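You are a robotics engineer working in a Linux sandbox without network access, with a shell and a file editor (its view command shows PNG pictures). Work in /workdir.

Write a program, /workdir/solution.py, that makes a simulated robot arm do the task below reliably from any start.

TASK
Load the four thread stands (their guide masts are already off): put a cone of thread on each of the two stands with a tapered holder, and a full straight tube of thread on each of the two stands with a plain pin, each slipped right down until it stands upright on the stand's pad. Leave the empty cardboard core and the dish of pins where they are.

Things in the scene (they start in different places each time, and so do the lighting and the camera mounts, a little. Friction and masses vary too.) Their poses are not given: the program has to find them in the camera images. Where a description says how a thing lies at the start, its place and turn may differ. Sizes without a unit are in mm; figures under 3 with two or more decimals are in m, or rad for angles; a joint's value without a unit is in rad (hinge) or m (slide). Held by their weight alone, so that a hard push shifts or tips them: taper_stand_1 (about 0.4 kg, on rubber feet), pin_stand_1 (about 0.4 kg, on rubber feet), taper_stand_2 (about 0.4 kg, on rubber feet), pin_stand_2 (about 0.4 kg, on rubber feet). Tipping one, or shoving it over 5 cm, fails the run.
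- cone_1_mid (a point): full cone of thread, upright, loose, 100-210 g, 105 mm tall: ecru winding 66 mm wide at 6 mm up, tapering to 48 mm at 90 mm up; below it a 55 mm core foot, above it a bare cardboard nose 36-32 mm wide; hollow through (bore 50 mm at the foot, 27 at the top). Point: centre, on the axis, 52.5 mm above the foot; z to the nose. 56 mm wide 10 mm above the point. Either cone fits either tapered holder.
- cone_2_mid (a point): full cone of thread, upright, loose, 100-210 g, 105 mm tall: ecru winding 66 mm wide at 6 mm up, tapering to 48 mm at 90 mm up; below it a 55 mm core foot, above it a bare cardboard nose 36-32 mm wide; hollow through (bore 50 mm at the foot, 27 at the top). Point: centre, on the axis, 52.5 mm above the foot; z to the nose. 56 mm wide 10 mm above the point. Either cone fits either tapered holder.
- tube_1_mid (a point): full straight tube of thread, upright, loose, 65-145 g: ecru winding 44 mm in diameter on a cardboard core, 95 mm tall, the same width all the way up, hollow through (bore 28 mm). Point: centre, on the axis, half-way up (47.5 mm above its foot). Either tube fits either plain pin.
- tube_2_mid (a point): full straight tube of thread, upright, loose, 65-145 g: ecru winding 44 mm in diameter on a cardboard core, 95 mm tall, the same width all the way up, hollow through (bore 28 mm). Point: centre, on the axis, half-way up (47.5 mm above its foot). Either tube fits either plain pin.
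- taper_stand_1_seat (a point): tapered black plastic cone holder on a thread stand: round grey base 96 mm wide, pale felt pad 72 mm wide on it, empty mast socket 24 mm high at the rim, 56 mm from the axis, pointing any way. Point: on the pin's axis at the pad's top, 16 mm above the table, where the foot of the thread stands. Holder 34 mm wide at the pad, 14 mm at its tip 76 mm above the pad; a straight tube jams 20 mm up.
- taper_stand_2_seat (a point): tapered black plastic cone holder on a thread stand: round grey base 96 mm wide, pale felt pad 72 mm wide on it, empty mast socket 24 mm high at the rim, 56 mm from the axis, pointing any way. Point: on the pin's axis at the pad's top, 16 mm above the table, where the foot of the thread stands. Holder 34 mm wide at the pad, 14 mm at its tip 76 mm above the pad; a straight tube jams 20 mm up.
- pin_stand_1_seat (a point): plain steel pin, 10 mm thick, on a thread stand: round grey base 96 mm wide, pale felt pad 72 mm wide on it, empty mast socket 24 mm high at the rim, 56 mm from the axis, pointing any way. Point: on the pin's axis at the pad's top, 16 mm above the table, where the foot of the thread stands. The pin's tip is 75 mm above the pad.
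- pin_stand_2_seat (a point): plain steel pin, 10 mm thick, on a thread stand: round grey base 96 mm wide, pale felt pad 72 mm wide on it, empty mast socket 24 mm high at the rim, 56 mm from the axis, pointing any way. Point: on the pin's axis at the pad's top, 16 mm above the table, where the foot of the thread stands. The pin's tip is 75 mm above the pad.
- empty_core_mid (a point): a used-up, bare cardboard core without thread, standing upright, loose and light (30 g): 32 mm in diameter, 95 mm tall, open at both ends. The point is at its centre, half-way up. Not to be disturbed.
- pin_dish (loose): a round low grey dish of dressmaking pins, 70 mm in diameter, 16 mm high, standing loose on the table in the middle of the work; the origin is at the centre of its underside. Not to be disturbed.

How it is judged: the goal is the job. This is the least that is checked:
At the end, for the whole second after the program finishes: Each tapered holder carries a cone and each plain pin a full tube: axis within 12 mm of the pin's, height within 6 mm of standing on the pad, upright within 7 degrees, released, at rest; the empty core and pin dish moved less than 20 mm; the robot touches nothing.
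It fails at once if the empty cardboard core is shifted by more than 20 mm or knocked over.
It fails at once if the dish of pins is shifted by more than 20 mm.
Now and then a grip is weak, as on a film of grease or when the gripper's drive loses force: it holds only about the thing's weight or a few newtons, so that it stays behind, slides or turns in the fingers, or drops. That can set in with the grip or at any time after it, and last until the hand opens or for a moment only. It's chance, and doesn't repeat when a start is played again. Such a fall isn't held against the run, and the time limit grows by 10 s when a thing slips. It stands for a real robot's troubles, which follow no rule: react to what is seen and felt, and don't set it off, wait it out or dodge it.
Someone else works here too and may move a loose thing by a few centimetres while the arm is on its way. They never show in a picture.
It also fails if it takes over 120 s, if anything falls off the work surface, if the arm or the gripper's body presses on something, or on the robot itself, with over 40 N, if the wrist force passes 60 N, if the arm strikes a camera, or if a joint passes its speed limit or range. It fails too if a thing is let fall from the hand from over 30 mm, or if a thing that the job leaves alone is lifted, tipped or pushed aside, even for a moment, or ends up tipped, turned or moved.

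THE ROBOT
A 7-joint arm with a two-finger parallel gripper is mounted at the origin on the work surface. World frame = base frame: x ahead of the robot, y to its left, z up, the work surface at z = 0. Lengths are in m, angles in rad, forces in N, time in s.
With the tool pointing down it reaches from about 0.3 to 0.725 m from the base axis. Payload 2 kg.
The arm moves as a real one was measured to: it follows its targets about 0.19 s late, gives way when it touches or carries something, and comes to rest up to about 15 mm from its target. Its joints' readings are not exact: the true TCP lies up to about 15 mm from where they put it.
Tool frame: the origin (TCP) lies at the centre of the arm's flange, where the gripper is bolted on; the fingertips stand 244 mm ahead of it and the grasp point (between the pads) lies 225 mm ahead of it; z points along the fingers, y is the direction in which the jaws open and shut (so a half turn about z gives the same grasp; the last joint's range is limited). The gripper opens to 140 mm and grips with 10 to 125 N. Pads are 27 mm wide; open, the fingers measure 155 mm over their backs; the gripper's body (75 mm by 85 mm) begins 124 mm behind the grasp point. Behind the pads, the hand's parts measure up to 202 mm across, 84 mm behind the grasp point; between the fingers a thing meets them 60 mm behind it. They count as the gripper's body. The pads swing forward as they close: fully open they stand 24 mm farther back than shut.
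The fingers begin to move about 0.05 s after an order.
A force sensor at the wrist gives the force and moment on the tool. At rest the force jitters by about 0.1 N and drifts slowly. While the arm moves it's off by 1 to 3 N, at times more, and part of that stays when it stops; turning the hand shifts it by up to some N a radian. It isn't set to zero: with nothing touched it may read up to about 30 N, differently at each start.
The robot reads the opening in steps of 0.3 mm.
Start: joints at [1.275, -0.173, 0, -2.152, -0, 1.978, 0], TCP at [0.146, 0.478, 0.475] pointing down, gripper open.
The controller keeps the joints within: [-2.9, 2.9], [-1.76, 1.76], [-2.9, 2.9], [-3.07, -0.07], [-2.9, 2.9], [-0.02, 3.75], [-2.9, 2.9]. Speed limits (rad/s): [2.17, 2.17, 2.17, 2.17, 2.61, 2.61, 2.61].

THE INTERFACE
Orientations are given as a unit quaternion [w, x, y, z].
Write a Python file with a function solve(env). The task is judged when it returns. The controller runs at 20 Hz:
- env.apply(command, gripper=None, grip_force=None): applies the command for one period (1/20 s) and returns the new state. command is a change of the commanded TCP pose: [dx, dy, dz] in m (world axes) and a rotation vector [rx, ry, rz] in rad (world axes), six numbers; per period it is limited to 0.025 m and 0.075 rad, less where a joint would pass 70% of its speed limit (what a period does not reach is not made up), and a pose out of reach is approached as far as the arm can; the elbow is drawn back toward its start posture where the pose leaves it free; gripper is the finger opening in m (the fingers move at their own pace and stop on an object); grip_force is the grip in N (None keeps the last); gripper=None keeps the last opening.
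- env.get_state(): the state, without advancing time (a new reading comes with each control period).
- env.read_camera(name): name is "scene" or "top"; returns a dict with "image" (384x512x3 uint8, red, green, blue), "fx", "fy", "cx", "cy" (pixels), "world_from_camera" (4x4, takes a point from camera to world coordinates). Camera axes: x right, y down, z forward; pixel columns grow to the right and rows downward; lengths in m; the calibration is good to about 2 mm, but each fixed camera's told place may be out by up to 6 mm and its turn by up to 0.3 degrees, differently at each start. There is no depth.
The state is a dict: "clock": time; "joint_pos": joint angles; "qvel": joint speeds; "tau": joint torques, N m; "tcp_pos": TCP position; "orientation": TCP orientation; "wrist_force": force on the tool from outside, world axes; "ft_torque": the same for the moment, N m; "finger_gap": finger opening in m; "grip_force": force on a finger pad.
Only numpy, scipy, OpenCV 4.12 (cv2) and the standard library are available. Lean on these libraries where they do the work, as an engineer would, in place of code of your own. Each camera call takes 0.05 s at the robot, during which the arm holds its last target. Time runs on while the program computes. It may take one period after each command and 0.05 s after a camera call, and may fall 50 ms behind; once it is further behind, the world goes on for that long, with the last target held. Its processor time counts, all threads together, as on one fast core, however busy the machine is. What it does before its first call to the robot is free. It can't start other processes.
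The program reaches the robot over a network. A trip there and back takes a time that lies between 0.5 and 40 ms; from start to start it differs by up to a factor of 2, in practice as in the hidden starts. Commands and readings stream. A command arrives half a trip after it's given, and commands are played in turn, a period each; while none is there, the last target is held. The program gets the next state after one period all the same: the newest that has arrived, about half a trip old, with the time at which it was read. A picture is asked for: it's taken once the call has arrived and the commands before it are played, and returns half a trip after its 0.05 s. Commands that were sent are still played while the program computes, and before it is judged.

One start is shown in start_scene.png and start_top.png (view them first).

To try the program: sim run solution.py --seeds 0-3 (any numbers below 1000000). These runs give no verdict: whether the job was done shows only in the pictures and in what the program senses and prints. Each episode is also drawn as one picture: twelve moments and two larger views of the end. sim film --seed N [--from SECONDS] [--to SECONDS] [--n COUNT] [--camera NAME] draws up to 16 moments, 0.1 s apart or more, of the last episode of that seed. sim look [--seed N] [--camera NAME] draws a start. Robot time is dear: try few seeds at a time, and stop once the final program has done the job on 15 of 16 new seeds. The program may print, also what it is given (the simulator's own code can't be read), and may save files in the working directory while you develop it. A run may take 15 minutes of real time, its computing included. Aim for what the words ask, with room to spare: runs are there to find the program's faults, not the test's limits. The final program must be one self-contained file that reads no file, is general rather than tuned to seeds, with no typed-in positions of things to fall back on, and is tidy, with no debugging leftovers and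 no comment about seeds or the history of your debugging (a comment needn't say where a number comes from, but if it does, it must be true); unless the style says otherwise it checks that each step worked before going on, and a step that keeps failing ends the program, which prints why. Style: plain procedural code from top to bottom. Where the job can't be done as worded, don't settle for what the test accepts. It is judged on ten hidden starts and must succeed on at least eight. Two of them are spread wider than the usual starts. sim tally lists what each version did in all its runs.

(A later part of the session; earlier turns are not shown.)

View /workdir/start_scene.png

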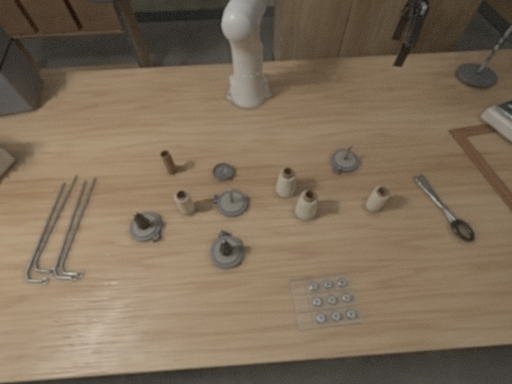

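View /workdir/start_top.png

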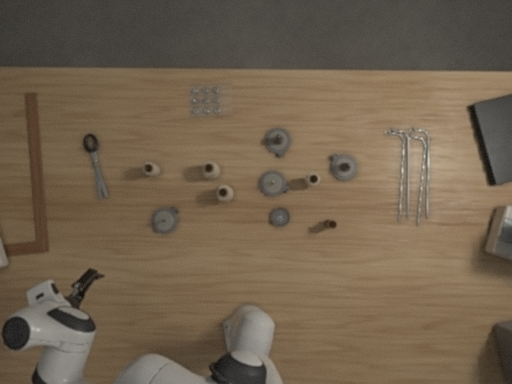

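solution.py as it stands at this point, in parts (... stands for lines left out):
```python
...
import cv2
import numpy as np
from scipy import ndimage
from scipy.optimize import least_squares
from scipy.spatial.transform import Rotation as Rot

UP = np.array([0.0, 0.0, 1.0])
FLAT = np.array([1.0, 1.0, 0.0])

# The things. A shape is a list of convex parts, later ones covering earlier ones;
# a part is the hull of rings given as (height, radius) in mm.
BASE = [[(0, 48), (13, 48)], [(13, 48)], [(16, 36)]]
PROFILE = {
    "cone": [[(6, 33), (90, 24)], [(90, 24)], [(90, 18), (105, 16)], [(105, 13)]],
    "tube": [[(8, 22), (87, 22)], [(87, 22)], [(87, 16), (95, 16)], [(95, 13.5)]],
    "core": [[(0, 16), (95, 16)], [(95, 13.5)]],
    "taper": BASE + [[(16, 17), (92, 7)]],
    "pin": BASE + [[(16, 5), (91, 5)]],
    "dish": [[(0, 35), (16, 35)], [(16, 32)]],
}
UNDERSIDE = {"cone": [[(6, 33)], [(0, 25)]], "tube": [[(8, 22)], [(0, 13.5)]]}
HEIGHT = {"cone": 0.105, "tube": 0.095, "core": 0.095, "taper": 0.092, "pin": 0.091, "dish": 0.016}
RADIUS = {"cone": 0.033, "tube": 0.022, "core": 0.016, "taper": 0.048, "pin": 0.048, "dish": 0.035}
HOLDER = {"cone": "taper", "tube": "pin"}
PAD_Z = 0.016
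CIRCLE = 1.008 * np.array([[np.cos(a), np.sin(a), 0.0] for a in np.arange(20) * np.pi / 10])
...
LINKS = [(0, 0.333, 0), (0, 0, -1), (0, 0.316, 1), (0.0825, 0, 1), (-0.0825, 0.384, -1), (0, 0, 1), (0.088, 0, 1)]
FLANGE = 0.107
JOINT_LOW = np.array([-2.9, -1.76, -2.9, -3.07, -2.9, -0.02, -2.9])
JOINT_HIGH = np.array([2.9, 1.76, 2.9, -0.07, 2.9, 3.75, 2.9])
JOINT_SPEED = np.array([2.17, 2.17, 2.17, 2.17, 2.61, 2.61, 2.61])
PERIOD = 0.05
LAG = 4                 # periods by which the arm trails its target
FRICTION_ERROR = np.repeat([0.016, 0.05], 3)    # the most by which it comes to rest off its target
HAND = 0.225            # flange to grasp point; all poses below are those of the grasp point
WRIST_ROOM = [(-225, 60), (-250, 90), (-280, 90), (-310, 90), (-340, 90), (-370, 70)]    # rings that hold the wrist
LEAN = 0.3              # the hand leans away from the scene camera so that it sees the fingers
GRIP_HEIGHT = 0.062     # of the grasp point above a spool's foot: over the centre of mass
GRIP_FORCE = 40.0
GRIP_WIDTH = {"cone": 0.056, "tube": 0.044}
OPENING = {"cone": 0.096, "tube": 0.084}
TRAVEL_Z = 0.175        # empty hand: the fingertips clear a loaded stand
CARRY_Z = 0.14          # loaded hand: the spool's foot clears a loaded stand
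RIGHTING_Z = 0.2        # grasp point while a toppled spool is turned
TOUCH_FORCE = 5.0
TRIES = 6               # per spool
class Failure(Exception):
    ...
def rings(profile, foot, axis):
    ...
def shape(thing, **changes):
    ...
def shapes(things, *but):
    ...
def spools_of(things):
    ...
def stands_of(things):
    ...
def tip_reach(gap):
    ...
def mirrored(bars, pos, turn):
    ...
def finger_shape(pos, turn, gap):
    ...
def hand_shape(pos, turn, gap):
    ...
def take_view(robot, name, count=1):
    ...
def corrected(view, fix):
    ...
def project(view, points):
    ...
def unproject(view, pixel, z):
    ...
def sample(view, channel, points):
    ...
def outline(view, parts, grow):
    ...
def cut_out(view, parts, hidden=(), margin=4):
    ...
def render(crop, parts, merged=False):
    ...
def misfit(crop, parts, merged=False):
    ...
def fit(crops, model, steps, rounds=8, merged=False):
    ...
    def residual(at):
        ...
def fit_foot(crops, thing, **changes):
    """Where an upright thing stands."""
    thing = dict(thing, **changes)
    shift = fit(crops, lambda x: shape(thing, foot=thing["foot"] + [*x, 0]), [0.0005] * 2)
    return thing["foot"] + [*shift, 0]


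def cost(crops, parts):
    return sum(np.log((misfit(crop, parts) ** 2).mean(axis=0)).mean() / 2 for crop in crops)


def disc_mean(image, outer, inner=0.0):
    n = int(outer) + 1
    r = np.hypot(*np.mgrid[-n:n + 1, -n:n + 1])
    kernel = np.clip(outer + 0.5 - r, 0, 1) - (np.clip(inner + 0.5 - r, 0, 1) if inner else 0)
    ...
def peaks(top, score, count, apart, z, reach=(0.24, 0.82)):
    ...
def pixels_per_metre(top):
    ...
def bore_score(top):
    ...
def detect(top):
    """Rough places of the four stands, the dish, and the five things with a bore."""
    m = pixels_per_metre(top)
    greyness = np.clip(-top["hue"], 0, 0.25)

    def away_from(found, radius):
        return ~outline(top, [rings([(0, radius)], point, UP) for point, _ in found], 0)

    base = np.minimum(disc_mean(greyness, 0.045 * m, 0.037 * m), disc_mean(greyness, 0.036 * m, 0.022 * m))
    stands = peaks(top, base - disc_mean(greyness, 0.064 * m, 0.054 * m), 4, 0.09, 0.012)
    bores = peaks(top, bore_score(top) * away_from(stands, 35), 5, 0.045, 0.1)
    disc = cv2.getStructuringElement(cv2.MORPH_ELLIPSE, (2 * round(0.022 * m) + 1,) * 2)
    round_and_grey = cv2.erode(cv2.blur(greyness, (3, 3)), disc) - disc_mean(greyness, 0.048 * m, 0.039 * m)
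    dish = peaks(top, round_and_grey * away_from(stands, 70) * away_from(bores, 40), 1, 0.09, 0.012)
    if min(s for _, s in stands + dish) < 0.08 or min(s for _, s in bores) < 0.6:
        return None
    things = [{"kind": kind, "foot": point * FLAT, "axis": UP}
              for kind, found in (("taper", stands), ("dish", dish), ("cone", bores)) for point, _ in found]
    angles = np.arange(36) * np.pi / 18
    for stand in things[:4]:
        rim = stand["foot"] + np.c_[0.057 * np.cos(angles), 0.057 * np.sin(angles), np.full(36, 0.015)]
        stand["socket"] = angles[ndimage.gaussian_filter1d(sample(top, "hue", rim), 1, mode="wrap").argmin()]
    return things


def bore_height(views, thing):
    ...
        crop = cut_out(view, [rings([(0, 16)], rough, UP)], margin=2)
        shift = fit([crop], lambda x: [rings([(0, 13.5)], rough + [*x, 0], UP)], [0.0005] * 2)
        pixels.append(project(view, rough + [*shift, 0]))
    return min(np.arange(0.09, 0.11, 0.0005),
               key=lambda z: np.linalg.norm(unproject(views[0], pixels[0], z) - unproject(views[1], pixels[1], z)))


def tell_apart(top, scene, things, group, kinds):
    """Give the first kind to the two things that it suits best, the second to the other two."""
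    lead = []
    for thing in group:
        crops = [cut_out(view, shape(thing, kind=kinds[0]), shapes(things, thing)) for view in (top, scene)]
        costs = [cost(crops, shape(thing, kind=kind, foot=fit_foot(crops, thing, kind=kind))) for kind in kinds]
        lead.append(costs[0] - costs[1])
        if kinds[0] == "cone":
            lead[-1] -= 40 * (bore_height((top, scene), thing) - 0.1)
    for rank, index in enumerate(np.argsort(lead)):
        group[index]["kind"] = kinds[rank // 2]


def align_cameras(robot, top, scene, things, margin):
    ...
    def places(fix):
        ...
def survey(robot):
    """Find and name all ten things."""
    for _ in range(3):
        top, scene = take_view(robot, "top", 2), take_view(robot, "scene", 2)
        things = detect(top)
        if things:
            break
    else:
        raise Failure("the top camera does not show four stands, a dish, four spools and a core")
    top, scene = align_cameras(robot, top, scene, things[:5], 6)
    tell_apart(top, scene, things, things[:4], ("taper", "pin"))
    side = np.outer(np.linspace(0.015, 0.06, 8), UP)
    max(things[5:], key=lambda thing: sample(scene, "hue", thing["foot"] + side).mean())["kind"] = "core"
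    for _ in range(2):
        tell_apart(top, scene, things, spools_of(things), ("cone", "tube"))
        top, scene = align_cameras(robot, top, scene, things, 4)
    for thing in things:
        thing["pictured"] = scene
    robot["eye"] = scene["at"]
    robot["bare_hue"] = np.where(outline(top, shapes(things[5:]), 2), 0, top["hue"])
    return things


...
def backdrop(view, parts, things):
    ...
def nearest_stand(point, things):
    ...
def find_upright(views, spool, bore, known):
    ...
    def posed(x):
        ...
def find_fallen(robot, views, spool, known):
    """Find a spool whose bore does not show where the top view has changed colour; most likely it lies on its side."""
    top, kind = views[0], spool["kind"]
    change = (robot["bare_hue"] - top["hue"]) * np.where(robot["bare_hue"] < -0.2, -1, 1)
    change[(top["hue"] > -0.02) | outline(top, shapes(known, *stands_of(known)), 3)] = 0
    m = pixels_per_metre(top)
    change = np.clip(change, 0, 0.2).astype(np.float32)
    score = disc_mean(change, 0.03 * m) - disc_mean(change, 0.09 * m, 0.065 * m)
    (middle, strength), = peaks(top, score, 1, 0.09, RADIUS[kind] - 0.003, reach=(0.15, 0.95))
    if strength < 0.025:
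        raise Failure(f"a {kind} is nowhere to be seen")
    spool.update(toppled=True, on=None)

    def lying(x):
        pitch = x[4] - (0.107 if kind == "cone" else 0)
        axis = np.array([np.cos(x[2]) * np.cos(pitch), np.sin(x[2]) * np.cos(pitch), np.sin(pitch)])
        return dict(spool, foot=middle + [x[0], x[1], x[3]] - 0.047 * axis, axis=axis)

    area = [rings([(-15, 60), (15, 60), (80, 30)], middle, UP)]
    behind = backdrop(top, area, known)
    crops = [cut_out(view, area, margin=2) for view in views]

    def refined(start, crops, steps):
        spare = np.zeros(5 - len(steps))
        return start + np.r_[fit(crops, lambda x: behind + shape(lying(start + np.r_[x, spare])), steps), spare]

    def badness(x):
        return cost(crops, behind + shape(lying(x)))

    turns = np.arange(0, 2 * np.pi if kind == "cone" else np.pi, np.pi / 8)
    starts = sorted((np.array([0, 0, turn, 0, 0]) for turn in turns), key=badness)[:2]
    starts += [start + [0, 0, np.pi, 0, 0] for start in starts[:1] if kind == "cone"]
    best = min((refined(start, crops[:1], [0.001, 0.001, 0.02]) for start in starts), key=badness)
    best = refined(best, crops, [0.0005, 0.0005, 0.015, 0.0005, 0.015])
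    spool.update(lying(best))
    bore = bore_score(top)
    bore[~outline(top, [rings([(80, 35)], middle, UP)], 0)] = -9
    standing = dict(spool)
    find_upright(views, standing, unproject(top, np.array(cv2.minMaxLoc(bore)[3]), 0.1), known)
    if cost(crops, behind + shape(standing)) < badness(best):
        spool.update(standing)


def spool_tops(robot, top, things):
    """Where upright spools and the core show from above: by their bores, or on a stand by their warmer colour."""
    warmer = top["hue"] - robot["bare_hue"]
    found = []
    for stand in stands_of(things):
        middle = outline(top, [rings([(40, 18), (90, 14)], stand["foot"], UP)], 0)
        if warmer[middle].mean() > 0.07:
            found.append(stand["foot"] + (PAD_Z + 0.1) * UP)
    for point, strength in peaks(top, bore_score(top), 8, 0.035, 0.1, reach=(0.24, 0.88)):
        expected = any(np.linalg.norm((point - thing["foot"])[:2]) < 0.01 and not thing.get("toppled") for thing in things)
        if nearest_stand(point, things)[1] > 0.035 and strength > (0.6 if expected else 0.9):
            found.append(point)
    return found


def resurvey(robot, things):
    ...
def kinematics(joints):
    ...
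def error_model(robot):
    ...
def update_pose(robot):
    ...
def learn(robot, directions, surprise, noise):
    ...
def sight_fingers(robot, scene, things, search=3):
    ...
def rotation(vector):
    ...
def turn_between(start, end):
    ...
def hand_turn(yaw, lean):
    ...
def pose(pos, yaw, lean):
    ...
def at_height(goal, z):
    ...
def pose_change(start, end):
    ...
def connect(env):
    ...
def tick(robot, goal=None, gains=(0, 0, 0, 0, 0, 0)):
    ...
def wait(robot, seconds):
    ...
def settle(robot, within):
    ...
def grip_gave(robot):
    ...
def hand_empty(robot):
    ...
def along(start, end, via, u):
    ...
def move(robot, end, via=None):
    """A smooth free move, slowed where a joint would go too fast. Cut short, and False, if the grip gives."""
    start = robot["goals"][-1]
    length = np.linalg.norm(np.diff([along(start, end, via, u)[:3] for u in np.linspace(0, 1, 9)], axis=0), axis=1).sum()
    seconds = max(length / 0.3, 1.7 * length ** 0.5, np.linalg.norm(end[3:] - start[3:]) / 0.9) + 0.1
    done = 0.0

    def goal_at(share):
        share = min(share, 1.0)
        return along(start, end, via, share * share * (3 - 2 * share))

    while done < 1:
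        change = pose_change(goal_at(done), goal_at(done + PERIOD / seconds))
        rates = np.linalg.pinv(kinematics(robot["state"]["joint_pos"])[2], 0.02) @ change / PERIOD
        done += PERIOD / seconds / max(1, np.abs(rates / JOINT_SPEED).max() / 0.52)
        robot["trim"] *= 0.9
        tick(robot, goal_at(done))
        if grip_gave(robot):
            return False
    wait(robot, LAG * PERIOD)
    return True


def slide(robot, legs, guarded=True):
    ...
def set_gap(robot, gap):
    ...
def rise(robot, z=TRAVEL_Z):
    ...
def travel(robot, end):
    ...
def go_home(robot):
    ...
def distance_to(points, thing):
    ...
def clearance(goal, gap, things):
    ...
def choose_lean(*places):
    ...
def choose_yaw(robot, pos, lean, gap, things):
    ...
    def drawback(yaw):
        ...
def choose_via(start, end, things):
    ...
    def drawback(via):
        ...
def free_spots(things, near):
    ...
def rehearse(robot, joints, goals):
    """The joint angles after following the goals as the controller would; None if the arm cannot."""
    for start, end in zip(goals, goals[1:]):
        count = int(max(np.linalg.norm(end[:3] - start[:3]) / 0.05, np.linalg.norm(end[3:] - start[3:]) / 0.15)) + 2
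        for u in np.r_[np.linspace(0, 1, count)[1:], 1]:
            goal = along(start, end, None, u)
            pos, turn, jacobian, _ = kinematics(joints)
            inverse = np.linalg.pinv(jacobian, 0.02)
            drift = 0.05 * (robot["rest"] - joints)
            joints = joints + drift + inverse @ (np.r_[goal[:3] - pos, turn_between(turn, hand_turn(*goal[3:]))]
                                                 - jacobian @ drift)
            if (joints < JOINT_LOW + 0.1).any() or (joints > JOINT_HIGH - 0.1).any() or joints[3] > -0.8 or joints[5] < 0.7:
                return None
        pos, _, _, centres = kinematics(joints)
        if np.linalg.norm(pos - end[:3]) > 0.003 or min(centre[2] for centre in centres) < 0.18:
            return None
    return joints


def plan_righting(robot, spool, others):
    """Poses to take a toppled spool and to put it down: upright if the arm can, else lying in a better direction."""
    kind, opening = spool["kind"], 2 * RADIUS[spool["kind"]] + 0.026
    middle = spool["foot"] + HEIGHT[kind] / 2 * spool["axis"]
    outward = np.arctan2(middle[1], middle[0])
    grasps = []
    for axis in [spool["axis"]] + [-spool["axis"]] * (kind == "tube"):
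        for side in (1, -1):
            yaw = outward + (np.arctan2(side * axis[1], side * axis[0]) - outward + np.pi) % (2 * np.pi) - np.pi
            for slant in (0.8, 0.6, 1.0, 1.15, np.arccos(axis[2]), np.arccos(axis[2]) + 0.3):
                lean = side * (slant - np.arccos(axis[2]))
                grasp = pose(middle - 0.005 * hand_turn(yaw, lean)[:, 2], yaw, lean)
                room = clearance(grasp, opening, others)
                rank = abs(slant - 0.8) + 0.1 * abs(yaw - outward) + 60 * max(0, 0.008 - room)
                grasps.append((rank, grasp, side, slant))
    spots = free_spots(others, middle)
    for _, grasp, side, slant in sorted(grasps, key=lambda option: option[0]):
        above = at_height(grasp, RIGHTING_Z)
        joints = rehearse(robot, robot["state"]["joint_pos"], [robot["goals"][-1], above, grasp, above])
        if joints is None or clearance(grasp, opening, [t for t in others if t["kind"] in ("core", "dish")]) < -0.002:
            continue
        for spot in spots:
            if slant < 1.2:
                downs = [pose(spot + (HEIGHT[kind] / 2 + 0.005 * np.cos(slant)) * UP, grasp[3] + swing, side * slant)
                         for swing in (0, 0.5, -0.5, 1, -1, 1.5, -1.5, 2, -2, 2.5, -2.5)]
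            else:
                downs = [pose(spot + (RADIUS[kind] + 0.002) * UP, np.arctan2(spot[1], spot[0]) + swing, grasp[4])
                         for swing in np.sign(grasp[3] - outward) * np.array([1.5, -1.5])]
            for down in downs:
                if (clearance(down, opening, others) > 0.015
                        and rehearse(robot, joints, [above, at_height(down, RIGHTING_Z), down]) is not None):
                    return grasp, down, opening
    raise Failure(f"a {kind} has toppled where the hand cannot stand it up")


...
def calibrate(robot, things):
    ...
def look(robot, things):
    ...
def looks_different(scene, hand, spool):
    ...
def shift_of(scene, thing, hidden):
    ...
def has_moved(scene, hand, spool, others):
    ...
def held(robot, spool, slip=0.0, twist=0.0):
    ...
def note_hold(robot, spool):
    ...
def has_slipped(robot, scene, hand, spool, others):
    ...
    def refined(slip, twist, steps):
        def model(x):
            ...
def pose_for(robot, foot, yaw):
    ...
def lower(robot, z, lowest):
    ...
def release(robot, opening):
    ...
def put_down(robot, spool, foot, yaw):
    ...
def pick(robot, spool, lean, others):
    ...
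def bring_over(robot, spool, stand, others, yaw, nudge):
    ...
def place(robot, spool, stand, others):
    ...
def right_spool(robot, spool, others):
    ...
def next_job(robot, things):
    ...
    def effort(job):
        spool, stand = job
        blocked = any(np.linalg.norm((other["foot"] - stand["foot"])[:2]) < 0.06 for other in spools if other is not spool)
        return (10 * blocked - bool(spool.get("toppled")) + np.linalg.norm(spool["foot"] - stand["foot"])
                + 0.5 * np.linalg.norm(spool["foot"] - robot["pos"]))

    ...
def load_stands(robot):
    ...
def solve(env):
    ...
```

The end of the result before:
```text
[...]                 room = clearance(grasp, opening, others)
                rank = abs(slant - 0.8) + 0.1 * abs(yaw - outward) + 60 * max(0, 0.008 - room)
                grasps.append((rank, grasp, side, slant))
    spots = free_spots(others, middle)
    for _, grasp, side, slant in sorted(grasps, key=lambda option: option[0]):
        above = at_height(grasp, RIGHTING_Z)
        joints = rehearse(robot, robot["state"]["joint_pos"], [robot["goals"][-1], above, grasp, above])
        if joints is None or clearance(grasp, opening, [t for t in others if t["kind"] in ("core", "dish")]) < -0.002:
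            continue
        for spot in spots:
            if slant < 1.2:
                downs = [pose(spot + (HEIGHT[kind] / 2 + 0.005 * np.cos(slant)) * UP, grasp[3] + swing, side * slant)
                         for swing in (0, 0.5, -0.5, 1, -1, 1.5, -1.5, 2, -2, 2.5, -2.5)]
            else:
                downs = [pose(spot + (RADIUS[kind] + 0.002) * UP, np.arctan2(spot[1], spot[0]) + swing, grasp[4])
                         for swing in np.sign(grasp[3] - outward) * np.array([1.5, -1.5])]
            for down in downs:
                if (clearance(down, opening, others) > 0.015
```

```bash
cd /workdir; cat > t19.py <<'E'
import dev,pickle,glob,numpy as np
from dev import *
from multiprocessing import Pool
class Env:
    def __init__(s,sh):s.sh=list(sh)
    def read_camera(s,n):
        c=s.sh.pop(0);s.sh.append(c);return c
def one(f):
    d=pickle.load(open(f,'rb'));sh=d['top'][:2]+d['scene'][:2] if 'top' in d else [c for n,c,_ in d['shots'][:4]]
    L=[];dev.trace=lambda a,b:L.append(b[2]-b[1])
    r={'env':Env(sh),'camera_fix':{"top": np.zeros(6), "scene": np.zeros(6)}};th=survey(r);kinds=[t['kind'] for t in th]
    r['camera_fix']={"top": np.zeros(6), "scene": np.zeros(6)};top,sc=take_view(r,'top',2),take_view(r,'scene',2);th=detect(top);top,sc=align_cameras(r,top,sc,th[:5],6)
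    F=[]
    for t in th[5:]:
        row=[sample(sc,'hue',t['foot']+np.outer(np.linspace(.015,.06,8),UP)).mean()]
        for v in(top,sc):
            m=outline(v,shape(t,kind='tube')[:1],0)&~outline(v,shape(t)[2:3],1);m2=m&~outline(v,shapes(th[5:],t),0)
            row.append(np.median(v['hue'][m2 if m2.sum()>10 else m]))
        F.append(row+[row[1]+row[2],row[0]+row[1]+row[2]])
    F=np.array(F);i=kinds[5:].index('core');return np.r_[F[i]-np.delete(F,i,0).max(0),L]
R=np.array(Pool(4).map(one,glob.glob('data/g_*.pkl')+glob.glob('rec/*.pkl')));print(np.sort(R,0)[:6].round(2),np.median(R,0).round(2))
E
OMP_NUM_THREADS=1 python3 t19.py
```

```text
[[0.   0.   0.02 0.04 0.1  0.52 0.14 0.47]
 [0.02 0.   0.05 0.09 0.2  0.53 0.16 0.51]
 [0.08 0.   0.05 0.09 0.2  0.62 0.26 0.53]
 [0.08 0.02 0.05 0.1  0.2  0.66 0.44 0.56]
 [0.08 0.02 0.05 0.1  0.2  0.66 0.48 0.56]
 [0.09 0.03 0.06 0.1  0.21 0.67 0.5  0.62]] [0.21 0.06 0.11 0.17 0.41 0.78 0.76 0.93]
```

```bash
cd /workdir; python3 - <<'E'
s=open('t19.py').read()
s=s.replace("        F.append(row+[row[1]+row[2],row[0]+row[1]+row[2]])","""        crops=[cut_out(v,shape(t,kind='tube'),shapes(th,t)) for v in(top,sc)]
        c={k:cost(crops,shape(t,kind=k,foot=fit_foot(crops,t,kind=k))) for k in('core','tube','cone')};d=min(c['tube'],c['cone'])-c['core']
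        F.append([sum(row),d,sum(row)+.5*d,row[1]+row[2]+.5*d,row[0]+.3*d])""").replace("return np.r_[F[i]-np.delete(F,i,0).max(0),L]","g=F[i]-np.delete(F,i,0).max(0);g[0]<.15 and print(f,F.T.round(2));return g")
open('t19.py','w').write(s)
E
OMP_NUM_THREADS=1 python3 t19.py
```

```text
rec/r013.pkl [[-0.06 -0.2  -0.02 -0.5   0.09]
 [-0.71 -1.23 -1.05 -1.8   0.26]
 [-0.41 -0.82 -0.54 -1.4   0.21]
 [-0.43 -0.79 -0.49 -1.23  0.2 ]
 [-0.2  -0.4  -0.36 -0.71  0.09]]
[[0.1  0.38 0.38 0.29 0.21]
 [0.2  0.38 0.38 0.29 0.21]
 [0.2  0.4  0.4  0.29 0.23]
 [0.2  0.41 0.48 0.38 0.23]
 [0.2  0.48 0.48 0.4  0.24]
 [0.21 0.56 0.5  0.41 0.25]] [0.41 0.74 0.8  0.57 0.45]
```

```bash
cd /workdir; python3 - <<'E'
def rep(a,b):
    global s
    assert s.count(a)==1,(s.count(a),a)
    s=s.replace(a,b)
s=open('p1.py').read()
rep('''def tell_apart(''','''def bareness(top, scene, things, thing):
    """High for the empty core: a thin brown shape fits it better than a wound one does."""
    crops = [cut_out(view, shape(thing, kind="tube"), shapes(things, thing)) for view in (top, scene)]
    core, tube, cone = (cost(crops, shape(thing, kind=kind, foot=fit_foot(crops, thing, kind=kind)))
                        for kind in ("core", "tube", "cone"))
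    side = thing["foot"] + np.outer(np.linspace(0.015, 0.06, 8), UP)
    return min(tube, cone) - core + 1.5 * sample(scene, "hue", side).mean()


def tell_apart(''')
rep('''    side = np.outer(np.linspace(0.015, 0.06, 8), UP)
    max(things[5:], key=lambda thing: sample(scene, "hue", thing["foot"] + side).mean())["kind"] = "core"
''','''    max(things[5:], key=lambda thing: bareness(top, scene, things, thing))["kind"] = "core"
''')
rep('''        expected = any(np.linalg.norm((point - thing["foot"])[:2]) < 0.01 and not thing.get("toppled") for thing in things)
''','''        expected = any(np.linalg.norm((point - thing["foot"])[:2]) < 0.01
                       for thing in things if not thing.get("toppled"))
''')
rep('''    """Find a spool whose bore does not show where the top view has changed colour; most likely it lies on its side."""''',
'''    """Look for a missing spool where the top view has changed colour; most likely it lies on its side."""''')
rep('''    """Rough places of the four stands, the dish, and the five things with a bore."""''','''    """Rough places of the four stands, the dish, and the five things with a bore, in that order; kinds are guesses."""''')
rep('''def cost(crops, parts):
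''','''def cost(crops, parts):
    """The log of the misfit's size, summed over the crops."""
''')
rep('''# The things. A shape is a list of convex parts, later ones covering earlier ones;
# a part is the hull of rings given as (height, radius) in mm.''','''# The things. Each is a dictionary with a kind, a foot and an axis; "spool" means a cone or a tube.
# A shape is a list of convex parts, later ones covering earlier ones; a part is the hull of rings
# given as (height, radius) in mm.''')
open('p1.py','w').write(s)
s=open('p2.py').read()
rep('''    length = np.linalg.norm(np.diff([along(start, end, via, u)[:3] for u in np.linspace(0, 1, 9)], axis=0), axis=1).sum()
''','''    path = [along(start, end, via, u)[:3] for u in np.linspace(0, 1, 9)]
    length = np.linalg.norm(np.diff(path, axis=0), axis=1).sum()
''')
rep('''            if (joints < JOINT_LOW + 0.1).any() or (joints > JOINT_HIGH - 0.1).any() or joints[3] > -0.8 or joints[5] < 0.7:
''','''            stretched, folded = joints[3] > -0.8, joints[5] < 0.7
            if stretched or folded or (joints < JOINT_LOW + 0.1).any() or (joints > JOINT_HIGH - 0.1).any():
''')
rep('''    """Poses to take a toppled spool and to put it down: upright if the arm can, else lying in a better direction."""''',
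'''    """Poses to take a toppled spool and to put it down: upright if the arm can, else lying in a better direction.

    The slant is the angle between the hand and the spool's axis, and so the hand's lean once the spool stands.
    """''')
open('p2.py','w').write(s)
s=open('p3.py').read()
rep('''        blocked = any(np.linalg.norm((other["foot"] - stand["foot"])[:2]) < 0.06 for other in spools if other is not spool)
''','''        blocked = any(np.linalg.norm((other["foot"] - stand["foot"])[:2]) < 0.06
                      for other in spools if other is not spool)
''')
open('p3.py','w').write(s)
E
cat p1.py p2.py p3.py | grep -v -E '^\s*trace(_tick)?\(' > solution.py; cat p1.py p2.py p3.py tail.py > dev.py; awk 'length>120{print FNR": "length}' solution.py; grep -n trace solution.py; OMP_NUM_THREADS=1 python3 t19.py | tail -6; sed -n '/steps of the job/,$p' solution.py; sim run solution.py --seeds 1000-1003
```

```text
[[0.1  0.38 0.38 0.29 0.21]
 [0.2  0.38 0.38 0.29 0.21]
 [0.2  0.4  0.4  0.29 0.23]
 [0.2  0.41 0.48 0.38 0.23]
 [0.2  0.48 0.48 0.4  0.24]
 [0.21 0.56 0.5  0.41 0.25]] [0.41 0.74 0.8  0.57 0.45]
# ---------------------------------------------------------------- steps of the job

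def calibrate(robot, things):
    """Find the fingers in the scene camera, and the table's height with the fingertips."""
    robot["gap"] = 0.04
    for spot in free_spots(things, np.mean([thing["foot"] for thing in things], axis=0)):
        above = pose(spot + (TRAVEL_Z + 0.01) * UP, choose_yaw(robot, spot + 0.02 * UP, LEAN, 0.04, things), LEAN)
        travel(robot, above)
        settle(robot, 0.01)
        if sight_fingers(robot, take_view(robot, "scene"), things, search=14):
            settle(robot, 0.005)
            if slide(robot, [(0.05, 0.13), (-0.02, 0.018)]):
                gap = robot["state"]["finger_gap"]
                tips = mirrored([([(500 * gap, 1000 * tip_reach(gap))], 12)], robot["pos"], robot["turn"])
                lowest = np.vstack(tips)[:, 2].min()
                if abs(lowest) < 0.025:
                    learn(robot, UP[None], [-lowest], 0.0007)
                    return
        rise(robot, above[2])
    raise Failure("could not calibrate the arm: the fingers were not seen or the table was not felt")


def look(robot, things):
    """A scene picture with the hand at rest. Corrects the hand's pose; returns the picture and the hand's shape."""
    scene = take_view(robot, "scene")
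    tick(robot)
    sight_fingers(robot, scene, things)
    return scene, hand_shape(robot["pos"], robot["turn"], robot["state"]["finger_gap"])


def looks_different(scene, hand, spool):
    """Whether what can be seen of the spool's place is unlike the picture in which the spool was found."""
    whole = outline(scene, shape(spool), 2)
    mask = whole & ~outline(scene, hand, 2)
    if mask.sum() < 0.3 * whole.sum():
        return False
    pair = [np.c_[view["grey"][mask], 4 * view["tint"][mask]] for view in (scene, spool["pictured"])]
    match = np.corrcoef([(data - data.mean(axis=0)).ravel() for data in pair])[0, 1]
    return match < 0.55


def shift_of(scene, thing, hidden):
    """How far a thing has shifted since the picture in which it was found."""
    now, then = (fit_foot([cut_out(view, shape(thing), hidden)], thing) for view in (scene, thing["pictured"]))
    return now - then


def has_moved(scene, hand, spool, others):
    return np.linalg.norm(shift_of(scene, spool, hand + shapes(others))) > 0.007 or looks_different(scene, hand, spool)


def held(robot, spool, slip=0.0, twist=0.0):
    """The spool as it lies in the hand, after a slip along its axis and a twist between the pads."""
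    foot, axis = robot["hold"]
    turn = robot["turn"] @ rotation([0, twist, 0])
    return dict(spool, foot=robot["pos"] + turn @ (foot - slip * axis), axis=turn @ axis)


def note_hold(robot, spool):
    """Remember the spool's foot and axis in the hand's frame; the jaws centre both."""
    robot["hold"] = (robot["turn"].T @ (spool["foot"] - robot["pos"]) * [1, 0, 1],
                     robot["turn"].T @ spool["axis"] * [1, 0, 1])


def has_slipped(robot, scene, hand, spool, others):
    """Whether the picture shows the held spool slid or turned in the fingers; notes how it lies now."""
    area = [np.vstack(shape(held(robot, spool)) + shape(held(robot, spool, 0.04)))]
    crops = [cut_out(scene, area, hand)]
    behind = backdrop(scene, area, others)

    def refined(slip, twist, steps):
        def model(x):
            x = np.r_[x, 0, 0]
            now = held(robot, spool, slip + x[2], twist + x[3])
            return behind + shape(now, foot=now["foot"] + 0.003 * np.tanh(np.r_[x[:2], 0] / 0.003))
        x = fit(crops, model, [0.0005, 0.0005] + steps, rounds=5)
        return cost(crops, model(x)), np.r_[x, 0, 0][2:4] + [slip, twist]

    guesses = [(slip, twist) for slip in np.arange(0, 0.06, 0.008) for twist in (0, -0.25, 0.25, -0.5, 0.5)]
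    costs = [cost(crops, behind + shape(held(robot, spool, *guess))) for guess in guesses]
    if np.argmin(costs) == 0:
        return False
    options = [refined(0, 0, []),
               refined(*guesses[5 * np.argmin(costs[::5])], [0.001]),
               refined(*guesses[np.argmin(costs)], [0.001, 0.015])]
    choice = np.argmin([option[0] + doubt for option, doubt in zip(options, (0, 0.08, 0.2))])
    note_hold(robot, held(robot, spool, *options[choice][1]))
    return choice > 0


def pose_for(robot, foot, yaw):
    """The hand's pose that stands the held spool upright with its foot here."""
    held_foot, axis = robot["hold"]
    lean = np.arctan2(axis[0], -axis[2])
    return pose(foot - hand_turn(yaw, lean) @ held_foot, yaw, lean)


def lower(robot, z, lowest):
    """Feel down for the surface that the load should meet with the hand at height z; True if it was felt."""
    return slide(robot, [(min(z + 0.01, robot["goals"][-1][2]), 0.065), (lowest, 0.022)])


def release(robot, opening):
    wait(robot, 0.15)
    if set_gap(robot, opening) < opening - 0.005:
        raise Failure("the fingers do not open")


def put_down(robot, spool, foot, yaw):
    """Stand the held spool on the table and let go of it. A slip on the way only brings the contact sooner."""
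    down = pose_for(robot, foot, yaw)
    spool["foot"] = foot
    robot["held_gap"] = None
    move(robot, at_height(down, robot["goals"][-1][2]))
    settle(robot, 0.005)
    if not hand_empty(robot):
        lower(robot, down[2], foot[2] + GRIP_HEIGHT - 0.025)
    release(robot, OPENING[spool["kind"]])


def pick(robot, spool, lean, others):
    """Take an upright spool and lift it. Returns what went wrong, if anything."""
    kind = spool["kind"]
    point = spool["foot"] + GRIP_HEIGHT * spool["axis"]
    grasp = pose(point, choose_yaw(robot, point, lean, OPENING[kind], others), lean)
    robot["gap"] = OPENING[kind]
    travel(robot, at_height(grasp, TRAVEL_Z))
    if not settle(robot, 0.004):
        return "the hand did not get above it"
    scene, hand = look(robot, others + [spool])
    if has_moved(scene, hand, spool, others):
        return "it had been moved"
    neighbours = [other for other in spools_of(others)
                  if not other.get("on") and np.linalg.norm(other["foot"] - spool["foot"]) < 0.125]
    if spool["tries"] == 1 and any(looks_different(scene, hand, other) for other in neighbours):
        return "a spool next to it had been moved"
    if slide(robot, [(grasp[2], 0.12)]):
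        return "the hand met something on its way down"
    settle(robot, 0.0025)
    if has_moved(*look(robot, others + [spool]), spool, others):
        return "it was not between the fingers"
    gap = set_gap(robot, 0.0)
    if abs(gap - GRIP_WIDTH[kind]) > 0.006:
        release(robot, OPENING[kind])
        return f"the fingers closed to {1000 * gap:.0f} mm, which is not its width"
    note_hold(robot, spool)
    rise(robot, CARRY_Z + GRIP_HEIGHT)
    wait(robot, 0.4 if grip_gave(robot) else 0.1)
    scene, hand = look(robot, others + [held(robot, spool)])
    if hand_empty(robot) or has_slipped(robot, scene, hand, spool, others) or grip_gave(robot):
        put_down(robot, spool, spool["foot"], grasp[3])
        return "it slipped as it was lifted"
    return None


def bring_over(robot, spool, stand, others, yaw, nudge):
    """Bring the held spool upright over the stand, allowing for slips; False if it is lost or keeps slipping."""
    around = [thing for thing in others if thing is not stand]
    for _ in range(4):
        above = pose_for(robot, stand["foot"] + nudge + CARRY_Z * UP, yaw)
        rise(robot, above[2] - 0.005)
        if not grip_gave(robot):
            move(robot, above, choose_via(robot["goals"][-1][:3], above[:3], around))
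        steady = settle(robot, 0.004) and not grip_gave(robot)
        if not steady:
            set_gap(robot, 0.0)
        spool["foot"] = held(robot, spool)["foot"]
        if hand_empty(robot):
            return False
        scene, hand = look(robot, others + [held(robot, spool)])
        if has_slipped(robot, scene, hand, spool, others) or not steady:
            continue
        shift = shift_of(scene, stand, hand + shapes(around + [held(robot, spool)]))
        if np.linalg.norm(shift) < 0.005:
            return settle(robot, 0.003)
        stand.update(foot=stand["foot"] + shift, pictured=scene)
    return False


def place(robot, spool, stand, others):
    """Carry the held spool to the stand and slip it on. Returns what went wrong, if anything."""
    opening = OPENING[spool["kind"]]
    yaw = choose_yaw(robot, stand["foot"] + (PAD_Z + GRIP_HEIGHT) * UP, robot["goals"][-1][4], opening,
                     [thing for thing in others if thing is not stand])
    # The jaws do not centre a spool along the pads, so that is where to try again if it lands on the tip.
    for offset in (0, 0.008, -0.008):
        nudge = offset * np.array([np.cos(yaw), np.sin(yaw), 0])
        if not bring_over(robot, spool, stand, others, yaw, nudge):
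            break
        seat = stand["foot"] + PAD_Z * UP
        z = pose_for(robot, seat, yaw)[2]
        felt = lower(robot, z, z - 0.03)
        if grip_gave(robot):
            set_gap(robot, 0.0)
        if held(robot, spool)["foot"][2] > seat[2] + 0.008 and not hand_empty(robot):
            wait(robot, 0.2)
            has_slipped(robot, *look(robot, others + [held(robot, spool)]), spool, others)
        height = held(robot, spool)["foot"][2] - seat[2]
        if height < 0.022 or hand_empty(robot):
            seated = felt and abs(height) < 0.008 and not hand_empty(robot)
            release(robot, opening)
            spool.update(foot=seat, axis=UP, on=stand if seated else None)
            return None if seated else "it was not felt to land on the pad"
        rise(robot, pose_for(robot, CARRY_Z * UP, yaw)[2])
    if hand_empty(robot):
        release(robot, opening)
        return "it slipped out of the fingers"
    put_down(robot, spool, free_spots(others, stand["foot"])[0], yaw)
    return "it would not go onto its stand and was put down"


def right_spool(robot, spool, others):
    """Pick up a toppled spool and put it down in a free place, upright if the arm can reach that way."""
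    grasp, down, opening = plan_righting(robot, spool, others)
    robot["gap"] = opening
    move(robot, at_height(grasp, RIGHTING_Z))
    settle(robot, 0.006)
    look(robot, others)
    if not slide(robot, [(grasp[2] + 0.025, 0.12), (grasp[2], 0.04)]):
        settle(robot, 0.003)
    if robot["pos"][2] < grasp[2] + 0.016 and set_gap(robot, 0.0) > GRIP_WIDTH[spool["kind"]] - 0.008:
        rise(robot, RIGHTING_Z)
        above = at_height(down, RIGHTING_Z)
        if not grip_gave(robot) and move(robot, above, choose_via(robot["goals"][-1][:3], above[:3], others)):
            settle(robot, 0.01)
        robot["held_gap"] = None
        wait(robot, 0.2)
        if not hand_empty(robot):
            slide(robot, [(down[2] + 0.025, 0.12), (down[2] - 0.035, 0.03)])
        spool["foot"] = robot["pos"] * FLAT
    release(robot, opening)
    rise(robot, RIGHTING_Z)


def next_job(robot, things):
    """The spool to load next, with its stand, or None when all are loaded. Spools that block a stand go first."""
    spools = spools_of(things)
    jobs = [(spool, stand) for spool in spools for stand in stands_of(things)
            if not spool.get("on") and stand["kind"] == HOLDER[spool["kind"]]
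            and not any(other.get("on") is stand for other in spools)]

    def effort(job):
        spool, stand = job
        blocked = any(np.linalg.norm((other["foot"] - stand["foot"])[:2]) < 0.06
                      for other in spools if other is not spool)
        return (10 * blocked - bool(spool.get("toppled")) + np.linalg.norm(spool["foot"] - stand["foot"])
                + 0.5 * np.linalg.norm(spool["foot"] - robot["pos"]))

    return min(jobs, key=effort, default=None)


def load_stands(robot):
    things = survey(robot)
    calibrate(robot, things)
    while job := next_job(robot, things):
        spool, stand = job
        others = [thing for thing in things if thing is not spool]
        spool["tries"] = spool.get("tries", 0) + 1
        if spool["tries"] > TRIES:
            raise Failure(f"a {spool['kind']} is still not on its stand after {TRIES} tries")
        if spool.get("toppled"):
            right_spool(robot, spool, others)
            trouble = "it had toppled and had to be picked up first"
        else:
            lean = choose_lean(spool["foot"], stand["foot"])
            trouble = pick(robot, spool, lean, others) or place(robot, spool, stand, others)
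        if trouble:
            print(f"Looking again for a {spool['kind']}: {trouble}.")
        if trouble or not next_job(robot, things):
            resurvey(robot, things)


def solve(env):
    robot = connect(env)
    try:
        load_stands(robot)
        print(f"All four stands are seen to be loaded after {robot['state']['clock']:.0f} s.")
    except Failure as failure:
        print(f"Stopped: {failure}.")
seed 1000: ran (76.41 s, 3.38 s of it while the program computed)
  peaks (forces smoothed over 0.04 s; joint_speed as a share of its limit): {'wrist_N': 10.78, 'joint_speed': 0.61}; upsets: ['cone_1 was moved 30 mm at 4.2 s']
  printed:
    Looking again for a cone: it had been moved.
    All four stands are seen to be loaded after 74 s.
seed 1001: ran (72.14 s, 2.88 s of it while the program computed)
  peaks (forces smoothed over 0.04 s; joint_speed as a share of its limit): {'wrist_N': 10.79, 'joint_speed': 0.62}; upsets: ['cone_1 was moved 31 mm at 10.1 s']
  printed:
    Looking again for a cone: it had been moved.
    All four stands are seen to be loaded after 70 s.
seed 1002: ran (71.56 s, 3.44 s of it while the program computed)
  peaks (forces smoothed over 0.04 s; joint_speed as a share of its limit): {'wrist_N': 11.79, 'joint_speed': 0.68}
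  printed:
    All four stands are seen to be loaded after 69 s.
seed 1003: ran (91.94 s, 3.52 s of it while the program computed)
  peaks (forces smoothed over 0.04 s; joint_speed as a share of its limit): {'wrist_N': 8.42, 'joint_speed': 0.59}; upsets: ['cone_1 was moved 34 mm at 52.3 s']
  printed:
    Looking again for a cone: it slipped as it was lifted.
    Looking again for a cone: it had been moved.
    All four stands are seen to be loaded after 90 s.
seed 1000 drawn, picture: /workdir/pics/film_40_1000.png
seed 1001 drawn, picture: /workdir/pics/film_40_1001.png
seed 1002 drawn, picture: /workdir/pics/film_40_1002.png
seed 1003 drawn, picture: /workdir/pics/film_40_1003.png
4 run
```

View /workdir/pics/film_40_1003.png

```bash
cd /workdir; sim run solution.py --seeds 1004-1009 | grep -v drawn
```

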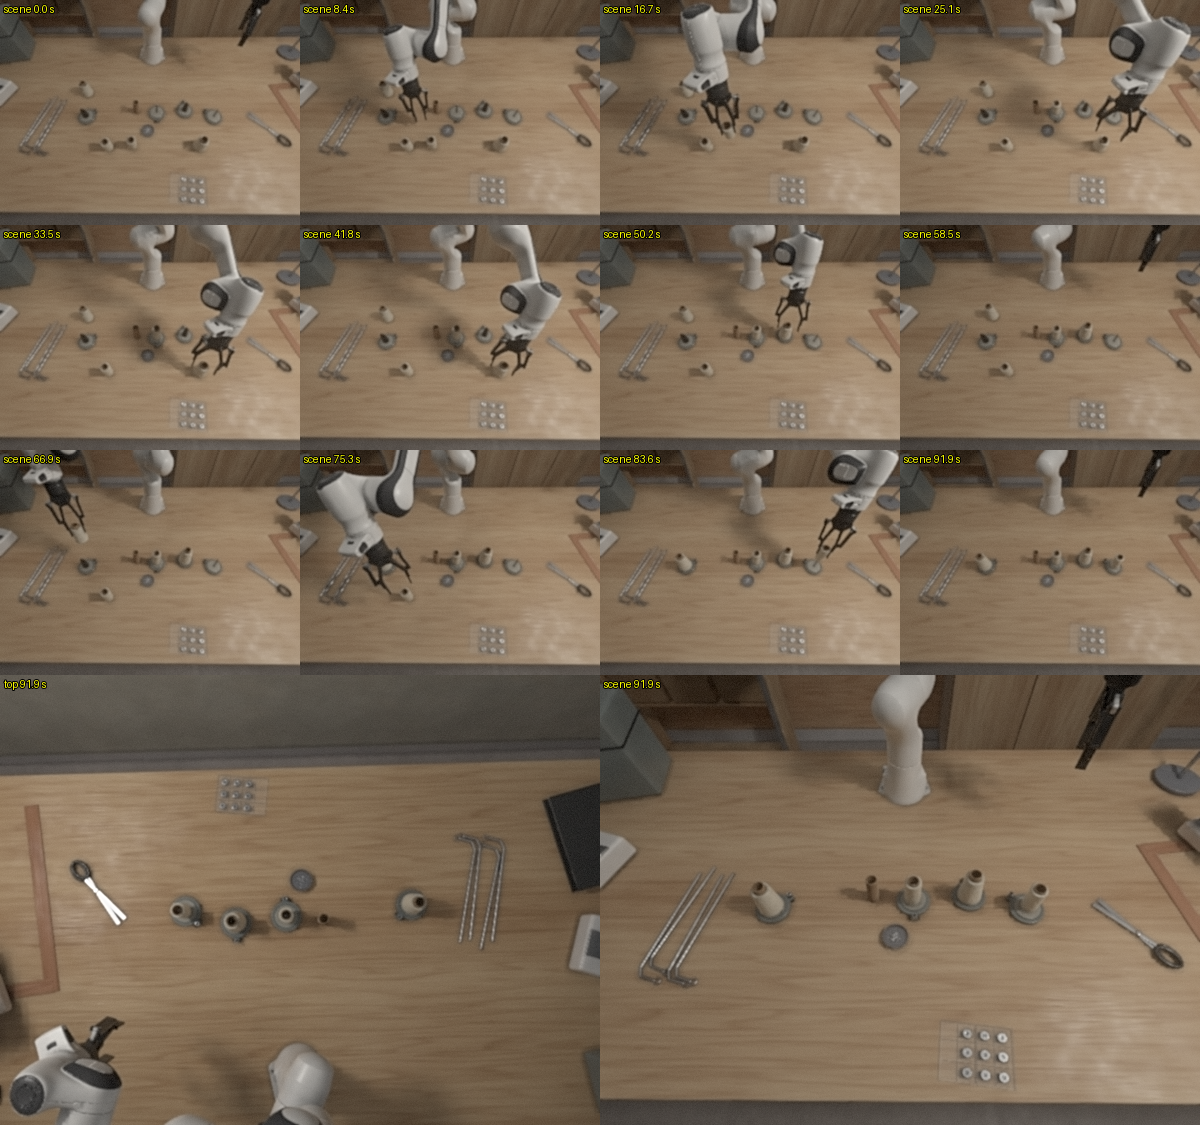

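```text
seed 1004: ran (74.25 s, 3.31 s of it while the program computed)
  peaks (forces smoothed over 0.04 s; joint_speed as a share of its limit): {'wrist_N': 11.38, 'joint_speed': 0.66}; upsets: ['cone_1 was moved 32 mm at 6.5 s']
  printed:
    Looking again for a cone: it had been moved.
    All four stands are seen to be loaded after 72 s.
seed 1005: ran (69.35 s, 2.31 s of it while the program computed)
  peaks (forces smoothed over 0.04 s; joint_speed as a share of its limit): {'wrist_N': 8.71, 'joint_speed': 0.65}
  printed:
    All four stands are seen to be loaded after 67 s.
seed 1006: ran (87.79 s, 4.0 s of it while the program computed)
  peaks (forces smoothed over 0.04 s; joint_speed as a share of its limit): {'wrist_N': 7.05, 'joint_speed': 0.62}; upsets: ['cone_1 was moved 27 mm at 32.3 s']
  printed:
    Looking again for a cone: it slipped as it was lifted.
    Looking again for a cone: it had been moved.
    All four stands are seen to be loaded after 86 s.
seed 1007: ran (74.66 s, 3.77 s of it while the program computed)
  peaks (forces smoothed over 0.04 s; joint_speed as a share of its limit): {'wrist_N': 12.31, 'joint_speed': 0.63}; upsets: ['cone_1 was moved 19 mm at 4.8 s']
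  printed:
    Looking again for a cone: it had been moved.
    All four stands are seen to be loaded after 73 s.
seed 1008: ran (76.48 s, 3.75 s of it while the program computed)
  peaks (forces smoothed over 0.04 s; joint_speed as a share of its limit): {'wrist_N': 16.59, 'joint_speed': 0.58}; upsets: ['cone_1 was moved 19 mm at 37.9 s']
  printed:
    Looking again for a cone: it had been moved.
    All four stands are seen to be loaded after 75 s.
seed 1009: ran (76.47 s, 3.38 s of it while the program computed)
  peaks (forces smoothed over 0.04 s; joint_speed as a share of its limit): {'wrist_N': 16.21, 'joint_speed': 0.55}; upsets: ['cone_1 was moved 32 mm at 4.6 s']
  printed:
    Looking again for a cone: it had been moved.
    All four stands are seen to be loaded after 74 s.
6 run
```

```bash
cd /workdir; sim run solution.py --seeds 1010-1015 | grep -v drawn; sim tally; python3 - <<'E'
import cv2,glob,numpy as np
ims=[]
for s in range(1000,1016):
    f=glob.glob('/workdir/pics/film_*_%d.png'%s)[0];im=cv2.imread(f)[800:1000,690:1130]
    cv2.putText(im,str(s),(4,14),0,.5,(255,255,255));ims.append(im)
cv2.imwrite('/workdir/z.png',cv2.resize(np.vstack([np.hstack(ims[i:i+4]) for i in range(0,16,4)]),None,fx=1.13,fy=1.13,interpolation=cv2.INTER_CUBIC))
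E
sim film --seed 1003 --from 27 --to 33 --n 16
```

View /workdir/z.png

```text
seed 1010: ran (67.18 s, 1.95 s of it while the program computed)
  peaks (forces smoothed over 0.04 s; joint_speed as a share of its limit): {'wrist_N': 10.29, 'joint_speed': 0.55}
  printed:
    All four stands are seen to be loaded after 65 s.
seed 1011: ran (73.31 s, 1.87 s of it while the program computed)
  peaks (forces smoothed over 0.04 s; joint_speed as a share of its limit): {'wrist_N': 11.78, 'joint_speed': 0.65}; upsets: ['cone_1 was moved 32 mm at 3.7 s']
  printed:
    Looking again for a cone: it had been moved.
    All four stands are seen to be loaded after 71 s.
seed 1012: ran (68.8 s, 2.42 s of it while the program computed)
  peaks (forces smoothed over 0.04 s; joint_speed as a share of its limit): {'wrist_N': 6.87, 'joint_speed': 0.63}
  printed:
    All four stands are seen to be loaded after 67 s.
seed 1013: ran (68.96 s, 2.72 s of it while the program computed)
  peaks (forces smoothed over 0.04 s; joint_speed as a share of its limit): {'wrist_N': 7.4, 'joint_speed': 0.57}; upsets: ['cone_1 was moved 30 mm at 6.4 s']
  printed:
    Looking again for a cone: it had been moved.
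    All four stands are seen to be loaded after 67 s.
seed 1014: ran (70.98 s, 3.1 s of it while the program computed)
  peaks (forces smoothed over 0.04 s; joint_speed as a share of its limit): {'wrist_N': 7.83, 'joint_speed': 0.61}
  printed:
    All four stands are seen to be loaded after 69 s.
seed 1015: ran (79.14 s, 2.73 s of it while the program computed)
  peaks (forces smoothed over 0.04 s; joint_speed as a share of its limit): {'wrist_N': 8.42, 'joint_speed': 0.59}; upsets: ['cone_1 was moved 29 mm at 3.5 s']
  printed:
    Looking again for a cone: it had been moved.
    All four stands are seen to be loaded after 77 s.
6 run
version 1, grab.py: 1 runs, on seeds 0; peak wrist force 0 N, highest fall 0 mm, largest shift of a thing to be left alone 0 mm
version 2, ex1.py: 1 runs, on seeds 0; peak wrist force 2 N, highest fall 0 mm, largest shift of a thing to be left alone 0 mm
version 3, grab.py: 10 runs, on seeds 3-12; peak wrist force 0 N, highest fall 0 mm, largest shift of a thing to be left alone 0 mm
version 4, dev.py: 2 runs, on seeds 0-1; peak wrist force 27 N, highest fall 23 mm, largest shift of a thing to be left alone 0 mm
version 5, dev.py: 3 runs, on seeds 2-4; peak wrist force 21 N, highest fall 1 mm, largest shift of a thing to be left alone 0 mm
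version 6, dev.py: 3 runs, on seeds 3,5-6; peak wrist force 22 N, highest fall 0 mm, largest shift of a thing to be left alone 0 mm
version 7, devdrop.py: 2 runs, on seeds 7-8; peak wrist force 12 N, highest fall 113 mm, largest shift of a thing to be left alone 0 mm
version 8, dev.py: 4 runs, on seeds 10-13; peak wrist force 15 N, highest fall 0 mm, largest shift of a thing to be left alone 0 mm
version 9, dev.py: 4 runs, on seeds 13,109,118,138; peak wrist force 15 N, highest fall 0 mm, largest shift of a thing to be left alone 0 mm
version 10, devdrop.py: 2 runs, on seeds 20-21; peak wrist force 8 N, highest fall 0 mm, largest shift of a thing to be left alone 0 mm
version 11, devdrop.py: 4 runs, on seeds 22-25; peak wrist force 13 N, highest fall 91 mm, largest shift of a thing to be left alone 0 mm
version 12, solution.py as it stands: 16 runs, on seeds 1000-1015; peak wrist force 17 N, highest fall 0 mm, largest shift of a thing to be left alone 0 mm
picture: /workdir/pics/part_2_1003.png
```

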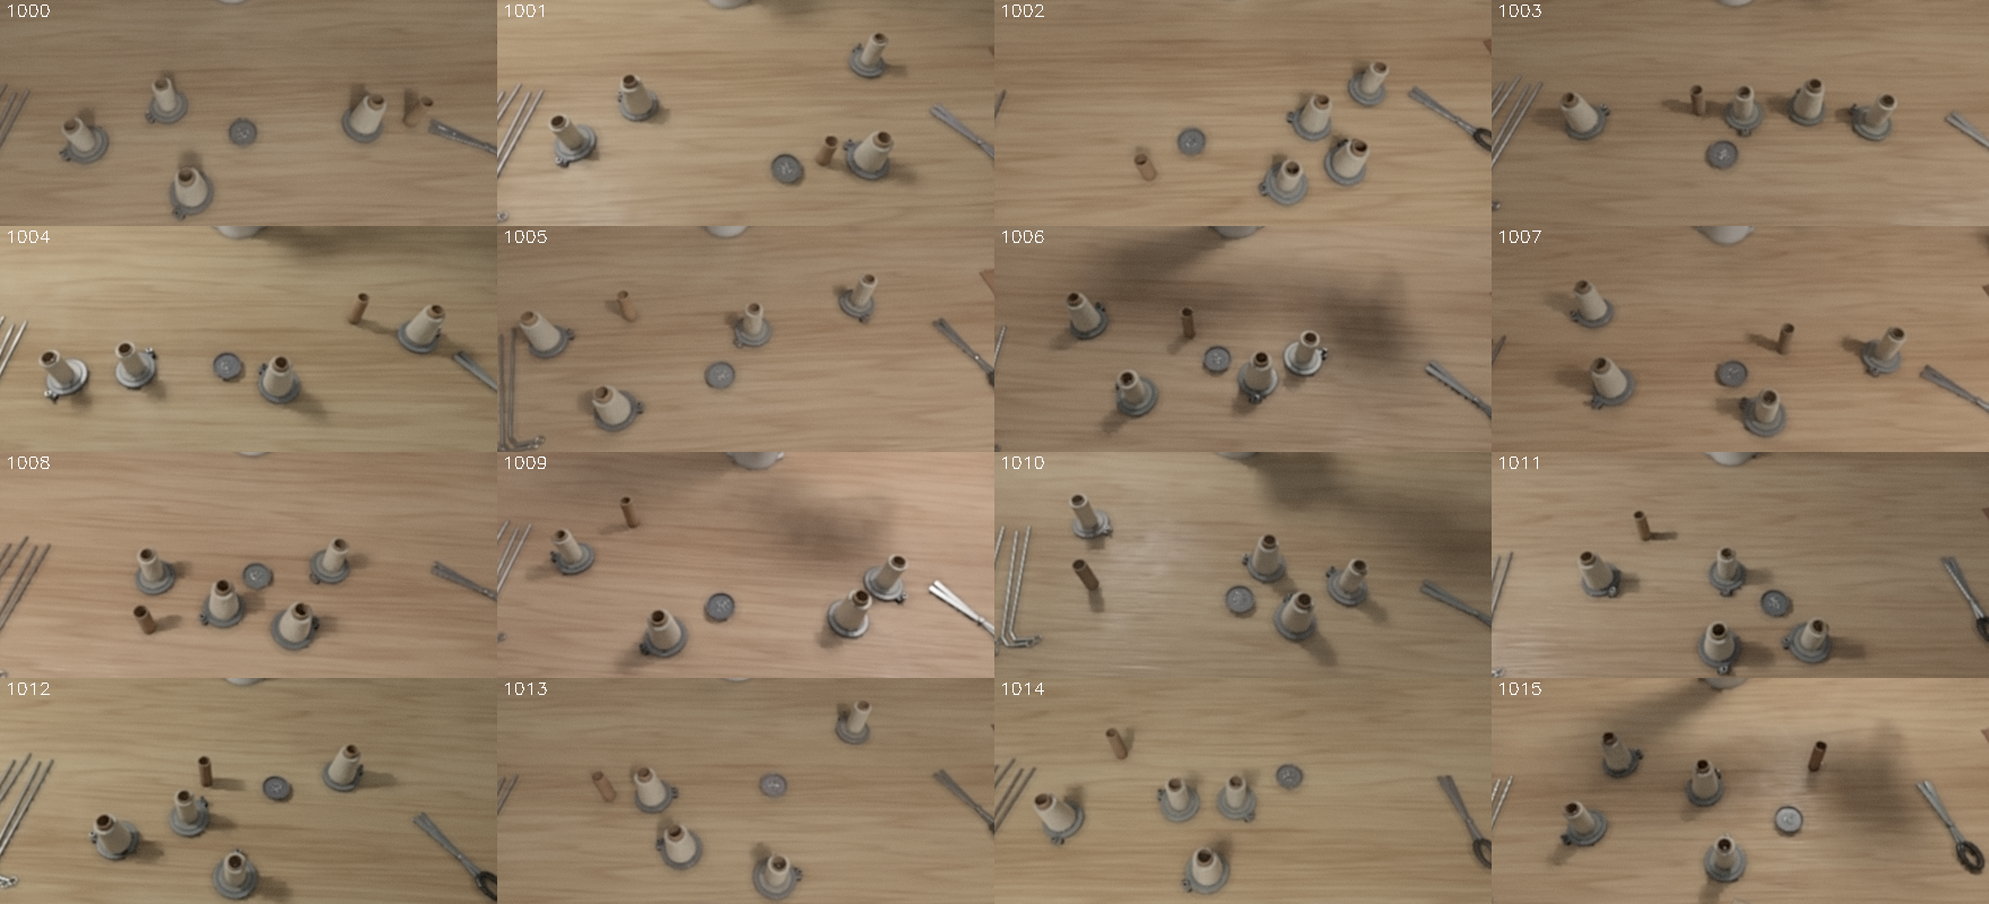

